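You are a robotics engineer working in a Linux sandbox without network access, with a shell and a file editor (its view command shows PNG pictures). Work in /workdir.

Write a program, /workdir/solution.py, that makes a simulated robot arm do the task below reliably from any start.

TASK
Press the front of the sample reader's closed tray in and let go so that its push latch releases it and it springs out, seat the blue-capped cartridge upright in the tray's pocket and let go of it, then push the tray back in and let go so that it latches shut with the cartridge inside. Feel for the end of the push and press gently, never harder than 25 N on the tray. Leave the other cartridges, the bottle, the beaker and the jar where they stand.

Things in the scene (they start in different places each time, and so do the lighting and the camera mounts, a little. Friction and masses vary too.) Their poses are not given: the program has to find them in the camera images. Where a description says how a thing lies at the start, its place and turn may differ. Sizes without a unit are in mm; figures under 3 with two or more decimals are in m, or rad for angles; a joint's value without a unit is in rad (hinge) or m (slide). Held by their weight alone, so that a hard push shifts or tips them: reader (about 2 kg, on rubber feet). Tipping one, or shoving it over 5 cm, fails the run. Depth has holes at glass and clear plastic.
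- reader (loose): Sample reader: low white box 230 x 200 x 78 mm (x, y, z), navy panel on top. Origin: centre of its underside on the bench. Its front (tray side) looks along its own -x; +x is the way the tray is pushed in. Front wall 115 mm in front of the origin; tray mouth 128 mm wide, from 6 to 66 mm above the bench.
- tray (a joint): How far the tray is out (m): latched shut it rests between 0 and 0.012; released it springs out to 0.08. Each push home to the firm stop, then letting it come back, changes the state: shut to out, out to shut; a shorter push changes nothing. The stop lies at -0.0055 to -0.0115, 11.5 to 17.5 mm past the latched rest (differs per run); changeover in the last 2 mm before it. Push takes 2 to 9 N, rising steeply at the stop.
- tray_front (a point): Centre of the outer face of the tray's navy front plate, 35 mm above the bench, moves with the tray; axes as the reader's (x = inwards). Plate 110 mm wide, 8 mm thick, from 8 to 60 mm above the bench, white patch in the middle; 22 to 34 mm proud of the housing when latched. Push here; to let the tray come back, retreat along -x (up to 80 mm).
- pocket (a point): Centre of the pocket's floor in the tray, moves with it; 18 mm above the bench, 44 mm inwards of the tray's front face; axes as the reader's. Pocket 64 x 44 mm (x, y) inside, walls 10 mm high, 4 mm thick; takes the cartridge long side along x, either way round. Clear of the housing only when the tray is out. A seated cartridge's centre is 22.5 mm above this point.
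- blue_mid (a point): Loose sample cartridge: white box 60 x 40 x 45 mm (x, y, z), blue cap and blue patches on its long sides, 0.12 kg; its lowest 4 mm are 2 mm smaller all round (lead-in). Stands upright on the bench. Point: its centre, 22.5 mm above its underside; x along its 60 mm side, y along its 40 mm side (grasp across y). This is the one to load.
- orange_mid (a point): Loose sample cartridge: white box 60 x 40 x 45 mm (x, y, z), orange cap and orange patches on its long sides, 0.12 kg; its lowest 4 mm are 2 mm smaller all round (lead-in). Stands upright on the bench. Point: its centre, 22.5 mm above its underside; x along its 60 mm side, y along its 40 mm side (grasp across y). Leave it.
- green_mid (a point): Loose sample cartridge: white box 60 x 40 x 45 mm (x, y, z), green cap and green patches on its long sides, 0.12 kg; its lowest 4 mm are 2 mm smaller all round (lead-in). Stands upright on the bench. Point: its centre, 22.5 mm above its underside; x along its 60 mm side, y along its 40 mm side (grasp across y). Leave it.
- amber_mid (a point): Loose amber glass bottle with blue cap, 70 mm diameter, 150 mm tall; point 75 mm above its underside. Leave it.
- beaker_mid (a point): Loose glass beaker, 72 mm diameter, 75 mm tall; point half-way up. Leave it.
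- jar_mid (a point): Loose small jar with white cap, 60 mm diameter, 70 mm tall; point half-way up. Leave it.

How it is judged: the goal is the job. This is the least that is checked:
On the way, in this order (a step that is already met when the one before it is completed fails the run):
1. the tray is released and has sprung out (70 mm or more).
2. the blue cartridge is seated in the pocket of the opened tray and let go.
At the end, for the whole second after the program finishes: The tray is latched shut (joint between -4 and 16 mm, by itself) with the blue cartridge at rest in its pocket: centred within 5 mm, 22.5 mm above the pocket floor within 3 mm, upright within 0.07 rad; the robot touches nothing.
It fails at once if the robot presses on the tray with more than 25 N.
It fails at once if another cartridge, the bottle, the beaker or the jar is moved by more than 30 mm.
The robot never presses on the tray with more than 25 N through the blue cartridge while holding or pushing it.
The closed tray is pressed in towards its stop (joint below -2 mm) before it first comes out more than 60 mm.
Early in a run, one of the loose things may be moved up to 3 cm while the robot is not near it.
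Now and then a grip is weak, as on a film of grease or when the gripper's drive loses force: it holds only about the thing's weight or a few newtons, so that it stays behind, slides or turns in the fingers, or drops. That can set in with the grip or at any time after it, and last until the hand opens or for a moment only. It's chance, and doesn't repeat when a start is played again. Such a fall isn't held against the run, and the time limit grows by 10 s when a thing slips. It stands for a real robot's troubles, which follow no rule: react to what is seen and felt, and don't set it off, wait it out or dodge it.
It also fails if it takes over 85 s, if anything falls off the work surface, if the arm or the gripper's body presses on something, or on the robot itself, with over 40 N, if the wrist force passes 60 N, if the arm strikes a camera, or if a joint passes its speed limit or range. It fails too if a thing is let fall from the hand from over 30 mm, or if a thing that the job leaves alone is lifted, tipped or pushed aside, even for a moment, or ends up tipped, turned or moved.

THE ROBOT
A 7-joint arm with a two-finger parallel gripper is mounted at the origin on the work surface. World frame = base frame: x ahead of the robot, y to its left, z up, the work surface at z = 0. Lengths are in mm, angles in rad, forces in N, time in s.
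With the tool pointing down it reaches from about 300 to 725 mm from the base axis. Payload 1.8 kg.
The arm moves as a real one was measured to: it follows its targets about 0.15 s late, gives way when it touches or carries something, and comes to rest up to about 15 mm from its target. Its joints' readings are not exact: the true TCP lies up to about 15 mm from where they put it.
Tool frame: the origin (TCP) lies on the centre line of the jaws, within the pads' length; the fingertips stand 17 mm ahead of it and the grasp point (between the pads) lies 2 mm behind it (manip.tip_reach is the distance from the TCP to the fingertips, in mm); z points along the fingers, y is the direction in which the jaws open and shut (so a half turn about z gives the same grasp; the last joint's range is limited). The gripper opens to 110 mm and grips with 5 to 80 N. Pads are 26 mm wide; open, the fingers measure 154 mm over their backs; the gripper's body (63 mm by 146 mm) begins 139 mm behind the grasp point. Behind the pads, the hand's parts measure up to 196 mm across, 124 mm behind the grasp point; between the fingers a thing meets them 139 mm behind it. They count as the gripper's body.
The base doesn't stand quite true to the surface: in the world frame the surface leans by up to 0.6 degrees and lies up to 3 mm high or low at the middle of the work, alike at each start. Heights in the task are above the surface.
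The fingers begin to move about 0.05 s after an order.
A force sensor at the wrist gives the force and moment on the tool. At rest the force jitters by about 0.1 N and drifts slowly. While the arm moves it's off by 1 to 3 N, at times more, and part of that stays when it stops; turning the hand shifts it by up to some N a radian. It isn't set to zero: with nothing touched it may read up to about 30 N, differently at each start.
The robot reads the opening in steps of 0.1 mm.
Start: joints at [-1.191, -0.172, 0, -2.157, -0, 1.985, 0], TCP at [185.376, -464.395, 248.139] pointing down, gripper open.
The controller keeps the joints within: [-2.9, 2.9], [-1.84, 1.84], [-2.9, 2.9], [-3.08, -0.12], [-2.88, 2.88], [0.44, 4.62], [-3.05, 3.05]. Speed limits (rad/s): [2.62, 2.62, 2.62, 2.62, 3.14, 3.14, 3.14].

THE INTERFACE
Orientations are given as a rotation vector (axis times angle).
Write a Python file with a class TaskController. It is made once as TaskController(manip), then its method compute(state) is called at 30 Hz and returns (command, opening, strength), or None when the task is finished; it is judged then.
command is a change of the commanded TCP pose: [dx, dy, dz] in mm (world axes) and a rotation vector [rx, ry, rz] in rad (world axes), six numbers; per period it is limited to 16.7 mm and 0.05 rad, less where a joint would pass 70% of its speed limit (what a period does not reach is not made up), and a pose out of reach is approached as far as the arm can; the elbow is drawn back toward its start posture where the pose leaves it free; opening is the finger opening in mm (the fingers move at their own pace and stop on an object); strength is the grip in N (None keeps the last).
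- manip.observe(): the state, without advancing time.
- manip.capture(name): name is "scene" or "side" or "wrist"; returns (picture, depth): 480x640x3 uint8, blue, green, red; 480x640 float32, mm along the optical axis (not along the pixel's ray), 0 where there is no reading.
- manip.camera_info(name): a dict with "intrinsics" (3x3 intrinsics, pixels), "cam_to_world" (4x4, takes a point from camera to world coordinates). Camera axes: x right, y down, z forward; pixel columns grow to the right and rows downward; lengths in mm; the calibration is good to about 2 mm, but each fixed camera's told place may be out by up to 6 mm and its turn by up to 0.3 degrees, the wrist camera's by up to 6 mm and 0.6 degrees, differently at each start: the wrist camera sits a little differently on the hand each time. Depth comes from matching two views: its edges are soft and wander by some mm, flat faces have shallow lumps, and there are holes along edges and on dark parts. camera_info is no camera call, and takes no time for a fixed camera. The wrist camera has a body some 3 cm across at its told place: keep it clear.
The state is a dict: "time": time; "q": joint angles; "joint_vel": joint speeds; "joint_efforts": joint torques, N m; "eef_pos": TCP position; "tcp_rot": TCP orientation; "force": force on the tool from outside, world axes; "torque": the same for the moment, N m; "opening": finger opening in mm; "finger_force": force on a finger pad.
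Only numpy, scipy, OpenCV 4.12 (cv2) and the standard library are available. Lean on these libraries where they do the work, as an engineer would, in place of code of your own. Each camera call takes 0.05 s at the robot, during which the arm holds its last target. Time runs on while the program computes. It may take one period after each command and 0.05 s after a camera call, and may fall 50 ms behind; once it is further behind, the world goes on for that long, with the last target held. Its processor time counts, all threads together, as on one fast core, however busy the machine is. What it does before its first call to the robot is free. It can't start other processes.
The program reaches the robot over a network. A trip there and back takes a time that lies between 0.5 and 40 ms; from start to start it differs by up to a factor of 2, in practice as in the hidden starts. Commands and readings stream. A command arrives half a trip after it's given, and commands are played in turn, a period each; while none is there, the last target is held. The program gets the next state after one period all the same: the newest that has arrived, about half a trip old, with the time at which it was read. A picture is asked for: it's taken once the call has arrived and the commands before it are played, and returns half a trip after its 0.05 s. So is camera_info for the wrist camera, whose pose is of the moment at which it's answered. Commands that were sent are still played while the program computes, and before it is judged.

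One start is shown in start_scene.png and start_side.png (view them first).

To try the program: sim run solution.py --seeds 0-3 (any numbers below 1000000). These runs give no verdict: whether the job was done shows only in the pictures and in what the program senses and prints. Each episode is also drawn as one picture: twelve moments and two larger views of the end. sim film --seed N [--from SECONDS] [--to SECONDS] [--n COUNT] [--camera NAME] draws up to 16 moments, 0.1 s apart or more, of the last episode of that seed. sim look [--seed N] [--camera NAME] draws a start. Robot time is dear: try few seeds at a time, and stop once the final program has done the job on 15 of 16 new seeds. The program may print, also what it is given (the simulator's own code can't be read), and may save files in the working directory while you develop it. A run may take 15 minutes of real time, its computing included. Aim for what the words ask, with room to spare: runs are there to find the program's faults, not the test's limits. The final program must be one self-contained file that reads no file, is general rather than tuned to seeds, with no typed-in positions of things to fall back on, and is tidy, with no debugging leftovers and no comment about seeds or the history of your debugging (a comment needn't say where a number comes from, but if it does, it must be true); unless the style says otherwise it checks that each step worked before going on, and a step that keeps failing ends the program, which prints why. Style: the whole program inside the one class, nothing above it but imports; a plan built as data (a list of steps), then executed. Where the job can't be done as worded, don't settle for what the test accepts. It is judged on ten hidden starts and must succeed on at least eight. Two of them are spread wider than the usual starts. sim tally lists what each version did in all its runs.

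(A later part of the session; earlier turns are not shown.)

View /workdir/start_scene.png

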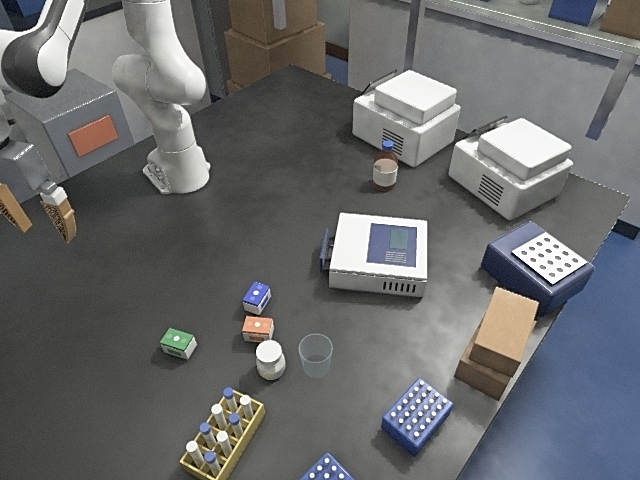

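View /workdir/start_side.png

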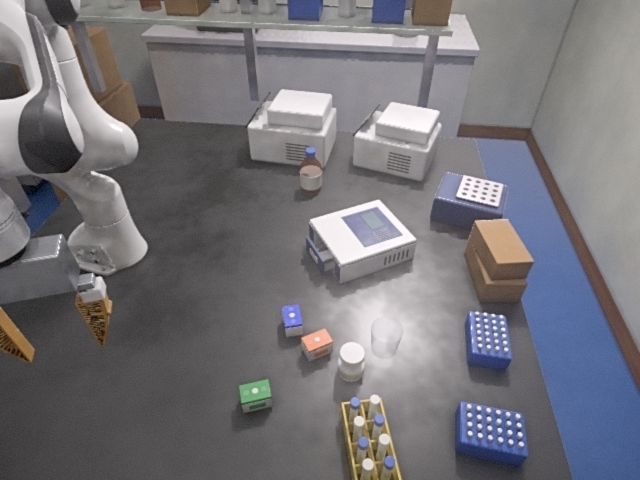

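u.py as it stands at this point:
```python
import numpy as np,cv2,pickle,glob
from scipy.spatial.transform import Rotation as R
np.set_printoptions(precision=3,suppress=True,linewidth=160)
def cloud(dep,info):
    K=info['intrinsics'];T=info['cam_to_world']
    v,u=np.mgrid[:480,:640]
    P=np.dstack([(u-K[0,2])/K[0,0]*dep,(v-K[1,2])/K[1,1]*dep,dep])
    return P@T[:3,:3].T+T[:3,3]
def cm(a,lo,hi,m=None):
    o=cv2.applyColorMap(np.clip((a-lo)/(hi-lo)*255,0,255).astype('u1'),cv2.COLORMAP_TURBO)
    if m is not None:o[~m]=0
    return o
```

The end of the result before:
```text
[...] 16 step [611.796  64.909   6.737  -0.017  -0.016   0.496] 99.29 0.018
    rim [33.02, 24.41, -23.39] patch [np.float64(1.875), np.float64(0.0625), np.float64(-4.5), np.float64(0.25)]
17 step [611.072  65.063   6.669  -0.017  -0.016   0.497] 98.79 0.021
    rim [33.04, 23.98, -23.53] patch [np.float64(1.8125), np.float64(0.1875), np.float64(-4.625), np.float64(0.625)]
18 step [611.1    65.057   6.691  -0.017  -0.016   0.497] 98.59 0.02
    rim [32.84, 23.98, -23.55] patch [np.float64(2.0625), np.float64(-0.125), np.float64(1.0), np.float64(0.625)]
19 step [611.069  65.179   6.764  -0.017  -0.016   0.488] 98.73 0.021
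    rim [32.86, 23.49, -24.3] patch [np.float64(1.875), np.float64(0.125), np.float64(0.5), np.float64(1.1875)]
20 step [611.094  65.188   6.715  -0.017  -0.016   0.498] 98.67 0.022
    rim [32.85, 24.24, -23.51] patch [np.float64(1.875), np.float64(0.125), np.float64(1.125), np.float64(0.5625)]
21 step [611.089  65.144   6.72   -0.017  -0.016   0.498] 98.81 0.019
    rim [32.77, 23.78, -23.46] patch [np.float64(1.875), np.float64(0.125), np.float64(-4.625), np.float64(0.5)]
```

```bash
cd /workdir; cat > devtail.py <<'E'

import pickle, time, os
Base=TaskController
class TaskController(Base):
    def __init__(s,m):
        s.log=[];s.caps=[];s.tag='';outer=s
        class W:
            tip_reach=m.tip_reach
            def capture(w,n):
                w.c=m.capture(n);return w.c
            def camera_info(w,n):
                i=m.camera_info(n);outer.caps.append((outer.tag,n,*w.c,i,outer.state));return i
        super().__init__(W())
        for st in s.plan: st['run']=s.wrap(st['name'],st['run'])
    def wrap(s,n,f):
        def g():
            s.tag=n; t=s.state['time']
            yield from f()
            print(f"  [{n} {t:.1f}-{s.state['time']:.1f}]")
        return g
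    def f(s,T): return np.array2string(np.r_[T[:3,3],Rotation.from_matrix(T[:3,:3]).as_euler('xyz')*100],precision=1,suppress_small=True,max_line_width=200)
    def calibrate_mount(s):
        super().calibrate_mount();print('mount',(s.mount-s.told_mount)[:3,3].round(1))
    def measure_plate(s,v):
        r=super().measure_plate(v);print('reader',s.f(s.reader),'proud',round(r,1));return r
    def measure_hand_and_reader(s):
        r0=s.reader
        super().measure_hand_and_reader()
        print('held',s.f(s.hand([0,0,0])@s.held),'dreader',s.f(s.inv(r0)@s.reader),'inpocket',s.f(s.inv(s.reader@s.pose([s.POCKET_INSET-s.proud,0,63]))@s.tool@s.held))
    def is_seated(s,cap):
        r=super().is_seated(cap);print('seated',r,s.f(s.inv(s.reader@s.pose([s.POCKET_INSET-s.proud,0,63]))@cap));return r
    def press(s,a,b):
        yield from super().press(a,b);print('press',round(a,1),round(b,1),'stop',round(s.stop,1))
    def compute(s,st):
        r=super().compute(st)
        s.log.append(dict(st,goal=s.goal,sent=s.sent,trim=s.trim.copy(),tag=s.tag,reader=s.reader,free=s.free_axis.copy()))
        if r is None:
            fn=f'd/r{time.time_ns()//1000000%10**9}.pkl';print(fn);pickle.dump((s.log,s.caps),open(fn,'wb'))
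        return r
E
cat > dev.sh <<'E'
cat solution.py devtail.py $2 > dev.py; sim run dev.py --seeds $1
E
sh dev.sh 0-1
```

```text
seed 0: ran (53.99 s, 0.17 s of it while the program computed)
  peaks (forces smoothed over 0.04 s; joint_speed as a share of its limit): {'wrist_N': 9.44, 'joint_speed': 0.52}
  printed:
    mount [ 3.9 -1.4  1.9]
      [survey 0.0-0.1]
    reader [572.9  44.3   7.8  -1.8  -1.5  50.8] proud 25.3
      [find tray 0.1-3.5]
    press -16.8 -4.8 stop -4.6
    reader [579.6  47.8   8.3  -1.9  -1.8  50.7] proud 99.9
      [open tray 3.5-14.9]
      [find cartridge 14.9-16.8]
      [pick 16.8-22.8]
    held [-0.1 -0.3  7.9 -0.2  0.  -0.3] dreader [ 1.1 -0.8  0.5 -0.2 -0.6  1. ] inpocket [-7.6  7.2 72.9  1.9  4.4 -3.2]
      [carry 22.8-24.8]
    held [-0.2 -0.5  7.9 -0.1 -0.   0.5] dreader [-2.4  1.8 -0.7  0.4  0.8 -0.9] inpocket [ 1.  -2.2 18.  -0.6 -1.2  1.8]
    held [-0.2 -0.3  8.   0.3  1.1 -0. ] dreader [ 0.8 -0.2 -1.7 -0.  -0.1  0. ] inpocket [-1.   0.1  5.3  0.7  2.1 -0.8]
    seated False [-1.   0.1  5.3  0.7  2.1 -0.8]
    held [-0.2 -0.4  8.   0.2  1.1  0.3] dreader [-0.8  0.5  1.7  0.1  0.2  0. ] inpocket [-0.1 -1.4 15.1 -0.8 -0.4  0.6]
    held [-0.2 -0.2  8.   0.3  1.4  0. ] dreader [ 0.3 -0.2 -0.  -0.  -0.2 -0. ] inpocket [-4.8  2.8  9.4  0.8  1.8 -0.2]
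    seated False [-4.8  2.8  9.4  0.8  1.8 -0.2]
    held [-0.2 -0.4  8.   0.2  1.   0.1] dreader [-0.4  0.3  0.1  0.   0.1 -0. ] inpocket [ 2.9 -0.6 17.4 -0.2 -0.6  0.1]
    held [-0.3 -0.3  8.   0.4  0.7 -0.2] dreader [ 2.9 -2.9 -0.1 -0.  -0.1  0. ] inpocket [-1.1  3.5  0.3  0.6  0.2 -0.2]
    seated True [-1.1  3.5  0.3  0.6  0.2 -0.2]
      [seat 24.8-37.8]
    reader [578.4  48.    8.2  -1.7  -1.6  50.7] proud 99.8
    seated True [ 1.2  0.2  0.  -0.3  0.5  0.2]
      [check load 37.8-39.9]
    press -8.6 -0.6 stop -0.4
    reader [589.3  51.5   8.5  -1.9  -1.8  51.3] proud 25.1
      [shut tray 39.9-52.5]
    Done: the tray is latched with the blue cartridge inside.
    d/r213446737.pkl
seed 1: stopped at 85.00 s: out of time (85.0 s, 0.05 s of it while the program computed)
  peaks (forces smoothed over 0.04 s; joint_speed as a share of its limit): {'wrist_N': 9.69, 'joint_speed': 0.54}
  printed:
    mount [2.8 3.7 2.6]
      [survey 0.0-0.1]
    reader [632.3   6.7   6.6  -3.    0.5  97.5] proud 32.9
      [find tray 0.1-3.3]
    press -24.4 -12.4 stop -13.8
    reader [628.3   5.9   7.3  -3.    0.2  97.4] proud 99.9
      [open tray 3.3-13.6]
      [find cartridge 13.6-17.3]
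      [pick 17.3-22.6]
    held [ 0.9 -0.3  8.3 -0.3  0.2  1.2] dreader [-1.8 -1.4 -0.1  0.1  0.2 -0.1] inpocket [ 4.3  3.6 73.3 -0.1 -1.   0.2]
      [carry 22.6-25.6]
    held [ 0.7 -0.1  8.3 -0.1  0.2  0.8] dreader [ 7.6  7.9 -0.  -0.  -0.3  0.1] inpocket [-8.2 -6.3 17.6  0.3  0.3 -0.5]
    31.7 s: 'seat' failed: the wrist camera does not see the blue cap
      [find cartridge 31.7-34.5]
    39.8 s: 'pick' failed: the wrist camera does not see the blue cap
      [find cartridge 39.8-41.6]
      [pick 41.6-46.6]
    held [ 0.4 -0.4  8.8  0.4  0.1  1.4] dreader [-4.3 -6.7  0.5  0.  -0.1  0.4] inpocket [-0.  13.4 73.8  2.2  1.7  1.7]
      [carry 46.6-47.8]
    held [ 0.1 -0.1  8.7  0.6  0.   0.6] dreader [ 4.2  5.3 -0.3  0.  -0.   0.3] inpocket [-4.8 -4.4 17.5 -0.1 -0.1 -1.3]
    held [ 0.1 -0.   8.8  0.6  0.3  0.8] dreader [-4.9 -5.4 -0.  -0.   0.   0. ] inpocket [ 3.6  8.4  9.9  0.3 -0.1  0.2]
    seated False [ 3.6  8.4  9.9  0.3 -0.1  0.2]
    held [-0.  -0.1  8.8  0.6  0.1  1. ] dreader [-0.4  0.2  0.   0.   0.  -0.1] inpocket [-1.1 -0.5 16.3 -0.3  0.2  0.5]
    held [ 0.1 -0.1  8.8  0.4 -0.1  0.8] dreader [ 0.6 -0.8 -0.1 -0.2 -0.2  0. ] inpocket [-1.4  3.3  5.8  1.3  0.6  0.1]
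    seated False [-1.4  3.3  5.8  1.3  0.6  0.1]
    held [ 0.2 -0.1  8.7  0.6  0.3  0.9] dreader [ 4.4  5.8  0.5  0.2  0.1 -0. ] inpocket [-1.  -5.3 15.7  0.2  0.1 -0.1]
    63.5 s: 'seat' failed: the wrist camera does not see the blue cap
      [find cartridge 63.5-66.3]
    71.7 s: 'pick' failed: the wrist camera does not see the blue cap
      [find cartridge 71.7-73.6]
    79.0 s: 'pick' failed: the wrist camera does not see the blue cap
      [find cartridge 79.0-80.8]
seed 0 drawn, picture: /workdir/pics/film_5_0.png
seed 1 drawn, picture: /workdir/pics/film_5_1.png
2 run
```

```bash
cd /workdir; cat > tr.py <<'E'
from u import *
import sys
log,caps=pickle.load(open(sys.argv[1],'rb'));t0,t1,n=map(float,sys.argv[2:5])
L=[l for l in log if t0<=l['time']<=t1];I=np.linalg.inv(L[0]['reader']);Q=I[:3,:3];f0=L[0]['force']
np.set_printoptions(precision=1,linewidth=200)
for l in L[::int(n)]:
    T=np.eye(4);T[:3,:3]=R.from_rotvec(l['tcp_rot']).as_matrix();T[:3,3]=l['eef_pos']
    print(f"{l['time']:.2f}",'tcp',(I@T)[:3,3],'err',Q@(T-l['goal'])[:3,3],'rot',Q@R.from_matrix(T[:3,:3]@l['goal'][:3,:3].T).as_rotvec()*100,'trim',Q@l['trim'][:3],'F',Q@(l['force']-f0),l['free'].any()*1)
E
python3 tr.py d/r213446737.pkl 5.8 10.5 2; echo; python3 tr.py d/r213446737.pkl 26.5 33.5 4
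```

View /workdir/pics/film_5_1.png

```text
5.80 tcp [-53.3  -2.9  47.5] err [ 3.4 -2.9  0.1] rot [-1.  -0.7  0.2] trim [-0.1  0.9 -2.2] F [0. 0. 0.] 0
5.87 tcp [-54.1  -2.2  46.9] err [ 2.6 -2.2 -0.5] rot [-0.7 -0.4  0.1] trim [-0.6  1.4 -2.2] F [-0.  -0.2  0.3] 0
5.93 tcp [-54.8  -1.7  46.5] err [ 1.9 -1.7 -0.9] rot [-0.5 -0.2  0. ] trim [-1.   1.7 -2. ] F [ 0.3 -0.   0.2] 0
6.00 tcp [-55.4  -1.4  46.1] err [ 1.3 -1.4 -1.3] rot [-0.3 -0.  -0. ] trim [-1.3  2.  -1.8] F [ 0.4 -0.1  0.4] 0
6.07 tcp [-55.8  -1.1  45.8] err [ 0.9 -1.1 -1.6] rot [-0.1  0.1 -0.1] trim [-1.5  2.2 -1.5] F [0.  0.1 0.4] 0
6.13 tcp [-56.   -0.8  45.6] err [ 0.7 -0.8 -1.8] rot [ 0.   0.2 -0.1] trim [-1.6  2.4 -1.2] F [-0.2  0.1  0. ] 0
6.20 tcp [-56.2  -0.7  45.5] err [-0.8 -0.7 -1.9] rot [ 0.1  0.2 -0.1] trim [-1.7  2.5 -0.8] F [0.1 0.  0.2] 1
6.27 tcp [-56.2  -0.6  45.5] err [-3.5 -0.6 -1.9] rot [ 0.1  0.2 -0.1] trim [-1.7  2.6 -0.5] F [-0.2 -0.3 -0.1] 1
6.33 tcp [-56.2  -0.5  45.5] err [-6.1 -0.5 -1.9] rot [ 0.1  0.2 -0.1] trim [-1.7  2.7 -0.2] F [-0.1 -0.3  0. ] 1
6.40 tcp [-55.9   0.   45.5] err [-8.4  0.  -1.9] rot [ 0.1  0.3 -0.1] trim [-1.7  2.7  0.1] F [-0.5 -0.3 -0.2] 1
6.47 tcp [-54.8   0.8  45.9] err [-9.9  0.8 -1.5] rot [ 0.   0.3 -0. ] trim [-1.7  2.6  0.3] F [-0.9  0.   0. ] 1
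6.53 tcp [-52.8   1.4  47. ] err [-10.2   1.4  -0.4] rot [-0.1  0.1  0. ] trim [-1.7  2.4  0.5] F [-1.  -0.2  0.1] 1
6.60 tcp [-50.3   2.   48.4] err [-9.6  2.   1. ] rot [-0.2 -0.1  0.1] trim [-1.7  2.2  0.4] F [-0.5 -0.2  0.1] 1
6.67 tcp [-47.8   2.3  49.9] err [-8.8  2.3  2.5] rot [-0.2 -0.3  0.1] trim [-1.7  1.8 -0. ] F [ 0.1 -0.2  0.1] 1
6.73 tcp [-45.6   2.5  51. ] err [-8.   2.5  3.6] rot [-0.2 -0.4  0.1] trim [-1.7  1.4 -0.6] F [-0.2 -0.1  0.5] 1
6.80 tcp [-43.8   2.2  51.5] err [-7.5  2.2  4.1] rot [-0.2 -0.4  0.1] trim [-1.7  1.  -1.3] F [-0.5  0.2  0.5] 1
6.87 tcp [-42.8   2.1  51. ] err [-7.5  2.1  3.6] rot [-0.1 -0.3  0.1] trim [-1.7  0.6 -2. ] F [-2.   0.5  1.6] 1
6.93 tcp [-42.8   1.8  49.9] err [-8.5  1.8  2.5] rot [ 0.1 -0.   0.1] trim [-1.7  0.2 -2.5] F [-2.   0.5  1.5] 1
7.00 tcp [-42.7   1.4  48.8] err [-9.4  1.4  1.4] rot [0.2 0.2 0. ] trim [-1.7 -0.  -2.8] F [-2.5  0.7  1.4] 1
7.07 tcp [-42.4   1.1  47.7] err [-10.1   1.1   0.3] rot [0.3 0.4 0. ] trim [-1.7 -0.2 -2.9] F [-3.5  0.4  2. ] 1
7.13 tcp [-42.1   0.8  46.9] err [-10.8   0.8  -0.5] rot [0.4 0.5 0. ] trim [-1.7 -0.4 -2.8] F [-4.2  0.8  2.4] 1
7.20 tcp [-41.9   0.7  46.3] err [-11.6   0.7  -1.1] rot [0.5 0.7 0. ] trim [-1.7 -0.5 -2.6] F [-4.5  0.8  2.5] 1
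7.27 tcp [-41.7   0.6  46. ] err [-12.3   0.6  -1.4] rot [0.5 0.7 0. ] trim [-1.7 -0.6 -2.4] F [-5.4  0.9  2.8] 1
7.33 tcp [-41.5   0.6  46.1] err [-13.    0.6  -1.3] rot [0.5 0.8 0.1] trim [-1.7 -0.8 -2.1] F [-5.7  0.6  2.8] 1
7.40 tcp [-41.4   0.6  46.2] err [-13.7   0.6  -1.2] rot [0.5 0.8 0.1] trim [-1.7 -0.9 -1.9] F [-6.   0.3  2.7] 1
7.47 tcp [-41.3   0.7  46.2] err [-14.5   0.7  -1.2] rot [0.5 0.8 0.1] trim [-1.7 -1.  -1.7] F [-6.3  0.1  2.6] 1
7.53 tcp [-41.1   0.7  46.2] err [-15.1   0.7  -1.2] rot [0.5 0.8 0.1] trim [-1.7 -1.1 -1.5] F [-6.3  0.3  2.5] 1
7.60 tcp [-40.8   0.6  46.2] err [-15.7   0.6  -1.2] rot [0.5 0.7 0.1] trim [-1.7 -1.2 -1.3] F [-6.4  0.2  2.3] 1
7.67 tcp [-40.4   0.7  46.2] err [-16.    0.7  -1.2] rot [0.5 0.7 0.1] trim [-1.7 -1.3 -1. ] F [-6.3  0.2  1.7] 1
7.73 tcp [-40.    0.7  46.2] err [-16.3   0.7  -1.2] rot [0.5 0.7 0.1] trim [-1.7 -1.5 -0.8] F [-6.2  0.3  2.1] 1
7.80 tcp [-39.4   0.7  46.3] err [-16.4   0.7  -1.1] rot [0.5 0.7 0.1] trim [-1.7 -1.6 -0.6] F [-6.   0.2  1.8] 1
7.87 tcp [-38.9   0.7  46.3] err [-16.6   0.7  -1.1] rot [0.5 0.6 0.1] trim [-1.7 -1.7 -0.4] F [-6.4 -0.1  1.9] 1
7.93 tcp [-38.5   0.6  46.3] err [-16.8   0.6  -1.1] rot [0.5 0.6 0.1] trim [-1.7 -1.8 -0.2] F [-6.1  0.1  1.6] 1
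8.00 tcp [-38.    0.7  46.3] err [-17.    0.7  -1.1] rot [0.5 0.6 0.1] trim [-1.7 -1.9 -0. ] F [-6.6 -0.   1.6] 1
8.07 tcp [-37.6   0.7  46.3] err [-17.3   0.7  -1.1] rot [0.5 0.6 0.1] trim [-1.7 -2.1  0.2] F [-6.6 -0.   1.6] 1
8.13 tcp [-37.3   0.7  46.4] err [-17.6   0.7  -1. ] rot [0.5 0.5 0.1] trim [-1.7 -2.2  0.4] F [-6.5 -0.4  1. ] 1
8.20 tcp [-36.9   0.7  46.4] err [-17.9   0.7  -1. ] rot [0.5 0.5 0.1] trim [-1.7 -2.3  0.6] F [-6.6 -0.3  1.2] 1
8.27 tcp [-36.5   0.7  46.4] err [-18.2   0.7  -1. ] rot [0.5 0.5 0.1] trim [-1.7 -2.4  0.8] F [-6.7 -0.2  1.1] 1
8.33 tcp [-36.1   0.7  46.4] err [-18.4   0.7  -1. ] rot [0.5 0.5 0.1] trim [-1.7 -2.6  0.9] F [-7.  -0.9  1.1] 1
8.40 tcp [-35.7   0.7  46.4] err [-18.7   0.7  -1. ] rot [0.5 0.5 0.1] trim [-1.7 -2.7  1.1] F [-7.  -0.6  1. ] 1
8.47 tcp [-35.2   0.7  46.4] err [-18.9   0.7  -1. ] rot [0.5 0.5 0.1] trim [-1.7 -2.8  1.3] F [-7.1 -0.4  0.9] 1
8.53 tcp [-34.8   0.7  46.5] err [-19.2   0.7  -0.9] rot [0.5 0.5 0.1] trim [-1.7 -3.   1.5] F [-6.7 -0.3  0.7] 1
8.60 tcp [-34.4   0.7  46.5] err [-19.4   0.7  -0.9] rot [0.5 0.5 0.1] trim [-1.7 -3.1  1.7] F [-6.9 -0.7  0.5] 1
8.67 tcp [-33.9   0.7  46.5] err [-19.6   0.7  -0.9] rot [0.5 0.5 0.1] trim [-1.7 -3.2  1.8] F [-7.2 -0.8  0.2] 1
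8.73 tcp [-33.5   0.7  46.5] err [-19.9   0.7  -0.9] rot [0.5 0.5 0.1] trim [-1.7 -3.4  2. ] F [-6.6 -0.7  0.4] 1
8.80 tcp [-33.1   0.7  46.5] err [-20.1   0.7  -0.9] rot [0.5 0.5 0.1] trim [-1.7 -3.5  2.1] F [-6.8 -0.7  0.2] 1
8.87 tcp [-32.7   0.7  46.5] err [-20.3   0.7  -0.9] rot [0.4 0.5 0.1] trim [-1.7 -3.6  2.3] F [-7.  -0.5 -0.1] 1
8.93 tcp [-32.2   0.7  46.5] err [-20.5   0.7  -0.9] rot [0.4 0.4 0.1] trim [-1.7 -3.7  2.5] F [-7.3 -0.4 -0.1] 1
9.00 tcp [-31.7   0.7  46.6] err [-20.7   0.7  -0.8] rot [0.4 0.4 0.1] trim [-1.7 -3.9  2.6] F [-7.1 -0.8 -0. ] 1
9.07 tcp [-31.2   0.7  46.6] err [-20.9   0.7  -0.8] rot [0.4 0.4 0.1] trim [-1.7 -4.   2.8] F [-7.3 -0.8 -0.4] 1
9.13 tcp [-30.7   0.7  46.6] err [-21.    0.7  -0.8] rot [0.4 0.4 0.1] trim [-1.7 -4.1  2.9] F [-7.  -0.7 -0.3] 1
9.20 tcp [-30.2   0.7  46.6] err [-21.2   0.7  -0.8] rot [0.4 0.4 0.1] trim [-1.7 -4.3  3.1] F [-6.9 -0.9 -0.6] 1
9.27 tcp [-29.6   0.7  46.6] err [-21.2   0.7  -0.8] rot [0.4 0.4 0.1] trim [-1.7 -4.4  3.2] F [-6.7 -0.9 -0.3] 1
9.33 tcp [-29.1   0.7  46.6] err [-21.5   0.7  -0.8] rot [0.4 0.4 0.1] trim [-1.7 -4.5  3.3] F [-6.9 -0.6 -0.3] 1
9.40 tcp [-28.7   0.7  46.6] err [-21.7   0.7  -0.8] rot [0.3 0.4 0.1] trim [-1.7 -4.7  3.5] F [-7.  -0.7 -0.4] 1
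9.47 tcp [-28.4   0.7  46.6] err [-22.    0.7  -0.8] rot [0.3 0.4 0.1] trim [-1.7 -4.8  3.6] F [-7.2 -0.9 -0.6] 1
9.53 tcp [-27.9   0.7  46.7] err [-22.3   0.7  -0.7] rot [0.3 0.4 0.1] trim [-1.7 -4.9  3.8] F [-7.  -0.9 -1. ] 1
9.60 tcp [-27.5   0.7  46.7] err [-22.5   0.7  -0.7] rot [0.3 0.4 0.1] trim [-1.7 -5.   3.9] F [-7.1 -0.8 -0.5] 1
9.67 tcp [-27.1   0.7  46.6] err [-22.8   0.7  -0.8] rot [0.3 0.4 0.1] trim [-1.7 -5.2  4. ] F [-8.3 -0.7 -0.3] 1
9.73 tcp [-27.    0.6  46.6] err [-23.3   0.6  -0.8] rot [0.3 0.4 0.1] trim [-1.7 -5.3  4.2] F [-8.2 -0.3 -0.2] 1
9.80 tcp [-26.5   0.7  46.8] err [-23.5   0.7  -0.6] rot [0.3 0.4 0.1] trim [-1.7 -5.4  4.3] F [-7.1 -0.4 -1.4] 1
9.87 tcp [-25.8   0.8  46.8] err [-23.4   0.8  -0.6] rot [0.3 0.3 0.1] trim [-1.7 -5.5  4.4] F [-6.9 -0.6 -1.8] 1
9.93 tcp [-24.9   0.9  46.8] err [-23.2   0.9  -0.6] rot [0.3 0.3 0.1] trim [-1.7 -5.7  4.5] F [-7.1 -0.1 -1.3] 1
10.00 tcp [-24.1   0.9  46.7] err [-23.1   0.9  -0.7] rot [0.3 0.3 0.1] trim [-1.7 -5.9  4.7] F [-6.9 -0.3 -1.1] 1
10.07 tcp [-23.4   0.9  46.8] err [-23.1   0.9  -0.6] rot [0.3 0.3 0.1] trim [-1.7 -6.   4.8] F [-6.8 -0.1 -1.2] 1
10.13 tcp [-22.8   0.9  46.8] err [-23.1   0.9  -0.6] rot [0.2 0.2 0.1] trim [-1.7 -6.2  4.9] F [-6.5 -0.2 -1.6] 1
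10.20 tcp [-22.2   0.9  46.8] err [-23.2   0.9  -0.6] rot [0.2 0.2 0.1] trim [-1.7 -6.4  5. ] F [-6.8  0.1 -1.4] 1
10.27 tcp [-21.7   0.9  46.8] err [ 1.3  0.9 -0.6] rot [0.2 0.2 0.1] trim [-1.7 -6.4  5. ] F [-6.8  0.2 -1.7] 1
10.33 tcp [-21.3   0.8  46.8] err [ 1.8  0.8 -0.6] rot [0.2 0.2 0.1] trim [-1.7 -6.4  5.1] F [-5.4 -0.1 -1.3] 1
10.40 tcp [-23.    0.5  45.8] err [-0.   0.5 -1.6] rot [ 0.2  0.3 -0.2] trim [-1.7 -6.5  5.2] F [-3.8  1.8  2.8] 1
10.47 tcp [-27.   -0.3  44.2] err [-3.1 -0.3 -3.2] rot [ 0.   0.3 -0.6] trim [-1.1 -6.5  5.8] F [-4.3  1.4  2. ] 0

26.50 tcp [-49.2  -1.8  67.3] err [ 6.6 -2.  -4.8] rot [ 0.2 -0.1  0.8] trim [ 4.2 -5.   2.9] F [0. 0. 0.] 0
26.63 tcp [-49.5  -3.3  68.3] err [ 6.2 -3.5 -3.8] rot [ 0.  -0.2  0.6] trim [ 1.9 -3.8  4.4] F [ 0.3 -0.1 -0.6] 0
26.77 tcp [-50.4  -3.   70. ] err [ 5.3 -3.3 -2.1] rot [-0.1 -0.4  0.6] trim [-0.3 -2.5  5.5] F [ 0.2 -0.6 -0.6] 0
26.90 tcp [-52.4  -1.6  71.5] err [ 3.4 -1.9 -0.6] rot [-0.2 -0.4  0.6] trim [-1.8 -1.6  5.9] F [-0.1 -0.2 -0.3] 0
27.03 tcp [-54.4  -0.3  72.5] err [ 1.3 -0.6  0.4] rot [-0.3 -0.4  0.4] trim [-2.6 -1.2  5.9] F [ 0.2 -0.3  0.3] 0
27.17 tcp [-55.8   0.3  72.9] err [-0.1 -0.   0.8] rot [-0.3 -0.3  0.2] trim [-2.7 -1.2  5.6] F [ 0.2 -0.1 -0.3] 0
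27.30 tcp [-56.4   0.3  72.7] err [-0.4 -0.3  0.7] rot [-0.4 -0.4  0.4] trim [-2.6 -1.2  5.3] F [ 0.6 -0.3 -0.6] 0
27.52 tcp [-56.5   0.1  72.7] err [ 1.  -2.4  0.9] rot [-0.6 -1.2  1.7] trim [-2.4 -1.1  5.2] F [ 0.7 -0.2 -0.4] 0
27.66 tcp [-56.1   1.   72.7] err [ 1.3 -1.5  0.9] rot [-0.6 -1.1  0.7] trim [-2.6 -0.8  4.9] F [ 0.5  0.1 -0.3] 0
27.79 tcp [-55.7   2.   72.6] err [ 1.8 -0.5  0.8] rot [-0.6 -1.1  0.2] trim [-3.2 -0.5  4.6] F [ 0.4  0.1 -0.4] 0
27.93 tcp [-55.7   1.9  72.6] err [ 1.7 -0.6  0.8] rot [-0.7 -1.1 -0.1] trim [-3.8 -0.3  4.3] F [-0.  -0.1 -0.3] 0
28.06 tcp [-56.3   1.7  72.5] err [ 1.1 -0.8  0.7] rot [-0.6 -1.  -0.2] trim [-4.4 -0.   4. ] F [ 0.5 -0.3  0. ] 0
28.19 tcp [-57.4   1.9  72.2] err [-0.  -0.6  0.4] rot [-0.5 -0.7 -0.3] trim [-4.5  0.3  3.8] F [-0.  -0.1 -0.2] 0
28.32 tcp [-58.3   2.5  71.9] err [-0.9  0.   0.1] rot [-0.4 -0.4 -0.2] trim [-4.3  0.3  3.7] F [ 0.3 -0.2 -0.1] 0
28.46 tcp [-58.9   3.   71.7] err [-1.4  0.5 -0.1] rot [-0.3 -0.2 -0.2] trim [-3.8  0.2  3.7] F [ 0.4  0.2 -0.3] 0
28.59 tcp [-59.1   3.1  71.7] err [-1.7  0.6 -0.1] rot [-0.2 -0.1 -0.2] trim [-3.2  0.   3.8] F [ 0.4 -0.2 -0.3] 0
28.73 tcp [-59.   3.  72.] err [-1.6  0.5  0.2] rot [-0.2 -0.1 -0.2] trim [-2.6 -0.2  3.8] F [ 0.5 -0.  -0.1] 0
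28.86 tcp [-58.7   2.7  72.6] err [-1.2  0.2  0.8] rot [-0.3 -0.1 -0.2] trim [-2.1 -0.3  3.6] F [ 0.6  0.2 -0.1] 0
28.99 tcp [-58.4   2.5  73. ] err [-1.   0.   1.2] rot [-0.3 -0.1 -0.2] trim [-1.7 -0.4  3.2] F [ 0.5 -0.2  0. ] 0
29.12 tcp [-58.3   2.5  73.2] err [-0.9  0.   1.4] rot [-0.2 -0.  -0.2] trim [-1.4 -0.4  2.7] F [ 0.5 -0.1 -0. ] 0
29.26 tcp [-58.4   2.5  73.2] err [-1.  -0.   2.6] rot [-0.2  0.  -0.2] trim [-1.  -0.4  2.4] F [ 0.3  0.2 -0.3] 1
29.39 tcp [-58.5   2.5  73.2] err [-1.  -0.   4.9] rot [-0.2  0.  -0.2] trim [-0.6 -0.4  2.4] F [ 0.3  0.1 -0.4] 1
29.52 tcp [-59.    2.8  72. ] err [-1.5  0.2  6.2] rot [-0.1  0.2 -0.2] trim [-0.2 -0.4  2.4] F [ 0.4  0.5 -0.3] 1
29.66 tcp [-60.1   3.4  69.5] err [-2.6  0.8  6.1] rot [ 0.1  0.6 -0.2] trim [ 0.6 -0.7  2.3] F [ 0.4 -0.3 -0.5] 1
29.79 tcp [-60.9   3.8  67. ] err [-3.4  1.2  5.9] rot [ 0.3  1.  -0.2] trim [ 1.8 -1.1  2.3] F [ 0.4  0.7 -0.2] 1
29.93 tcp [-61.1   3.9  64.9] err [-3.6  1.4  6.2] rot [ 0.5  1.4 -0.2] trim [ 3.1 -1.6  2.3] F [ 0.6  0.1 -0.3] 1
30.06 tcp [-61.    3.9  63.6] err [-3.4  1.3  7.2] rot [ 0.6  1.5 -0.2] trim [ 4.4 -2.1  2.2] F [ 0.9 -0.3  0.5] 1
30.19 tcp [-60.9   4.1  61.5] err [-3.4  1.5  7.6] rot [ 0.6  1.7 -0.2] trim [ 5.7 -2.7  2.2] F [ 0.4 -0.1  0.4] 1
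30.32 tcp [-60.3   3.8  59.5] err [-2.7  1.2  7.4] rot [ 0.6  1.5 -0.2] trim [ 6.8 -3.2  2.1] F [-0.4  0.2  4.3] 1
30.46 tcp [-58.8   2.8  59.5] err [-1.2  0.2  7.3] rot [ 0.4  1.1 -0.2] trim [ 7.5 -3.5  2.1] F [ 0.1 -0.2  0.6] 1
30.68 tcp [-56.8   1.7  55.1] err [ 0.5 -0.7 -6.2] rot [ 0.3  0.9 -0.4] trim [ 7.6 -3.4  1.2] F [ 0.1 -0.1 -0. ] 0
30.81 tcp [-55.3   1.   55.9] err [  1.5  -1.2 -12.6] rot [ 0.4  1.4 -0.7] trim [ 7.2 -3.1  1.3] F [-0.9  0.2  0.4] 0
30.94 tcp [-54.5   0.5  57.7] err [  2.2  -1.6 -12.3] rot [ 0.3  1.2 -0.7] trim [ 6.5 -2.6  3.6] F [-3.3  1.4 -0.8] 0
31.07 tcp [-52.8   0.2  62.3] err [ 3.9 -1.9 -7.7] rot [-0.1  0.5 -0.5] trim [ 5.3 -1.9  7. ] F [-1.3  0.1  0.3] 0
31.21 tcp [-51.3  -1.9  68.8] err [ 5.4 -4.  -1.2] rot [-0.7 -0.5 -0.5] trim [ 3.6 -0.8  8.4] F [ 0.3 -0.2 -0. ] 0
31.34 tcp [-49.9  -2.8  73.8] err [ 6.8 -4.9  3.8] rot [-1.1 -1.2 -0.3] trim [1.1 1.  7.6] F [ 0.3 -0.2  0.5] 0
31.48 tcp [-52.4  -1.5  73.7] err [ 4.3 -3.6  3.7] rot [-1.1 -1.1 -0.1] trim [-0.9  2.6  6. ] F [0.3 0.  0.3] 0
31.61 tcp [-55.7   0.2  71.3] err [ 1.  -1.9  1.3] rot [-0.8 -0.5  0.1] trim [-1.7  3.5  5.2] F [ 0.3  0.1 -0.1] 0
31.74 tcp [-57.3   1.2  70. ] err [-0.6 -0.9  0. ] rot [-0.6 -0.2  0.2] trim [-1.7  4.   5.1] F [ 0.4  0.1 -0.2] 0
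31.97 tcp [-57.4   1.3  69.9] err [-0.4 -1.1 -1. ] rot [-0.7 -0.3  0.4] trim [-1.4  4.3  5.1] F [ 0.2 -0.2 -0.2] 0
32.10 tcp [-57.4   1.4  69.9] err [-0.1 -1.3 -1.9] rot [-0.8 -0.4  0.5] trim [-1.1  4.6  5.2] F [ 0.5 -0.2 -0.3] 0
32.23 tcp [-57.    1.7  70.2] err [ 0.3 -1.  -1.6] rot [-0.6 -0.5  0.3] trim [-1.2  5.   5.7] F [ 0.4 -0.  -0.3] 0
32.37 tcp [-56.6   1.9  70.8] err [ 0.7 -0.8 -1. ] rot [-0.5 -0.7  0.1] trim [-1.4  5.3  6.2] F [0.1 0.2 0. ] 0
32.50 tcp [-56.5   2.1  71.1] err [ 0.8 -0.5 -0.6] rot [-0.5 -0.8 -0. ] trim [-1.7  5.5  6.5] F [ 0.5  0.4 -0.2] 0
32.63 tcp [-57.1   2.6  71.3] err [ 0.2 -0.1 -0.5] rot [-0.3 -0.6 -0.1] trim [-1.9  5.6  6.7] F [ 0.3 -0.6 -0.3] 0
32.77 tcp [-57.6   2.9  71.6] err [-0.3  0.2  0.4] rot [-0.2 -0.4 -0.1] trim [-1.8  5.6  6.7] F [ 0.5 -0.3 -0.2] 1
32.90 tcp [-57.7   3.   72. ] err [-0.4  0.3  3.2] rot [-0.1 -0.2 -0.1] trim [-1.7  5.5  6.7] F [0.2 0.1 0.2] 1
33.03 tcp [-58.    3.1  72. ] err [-0.7  0.5  5.6] rot [-0.  -0.1 -0. ] trim [-1.5  5.3  6.7] F [ 0.  -0.1  0. ] 1
33.17 tcp [-58.3   3.2  71.9] err [-0.9  0.5  7.9] rot [ 0. -0. -0.] trim [-1.1  5.1  6.7] F [ 0.4 -0.1  0.1] 1
33.30 tcp [-58.5   3.3  71.7] err [-1.1  0.6 10. ] rot [0. 0. 0.] trim [-0.7  4.8  6.7] F [ 0.5 -0.   0.1] 1
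33.43 tcp [-59.4   3.8  70.3] err [-2.  1. 11.] rot [0.2 0.3 0. ] trim [-0.   4.5  6.7] F [ 0.4 -0.3  0.6] 1
```

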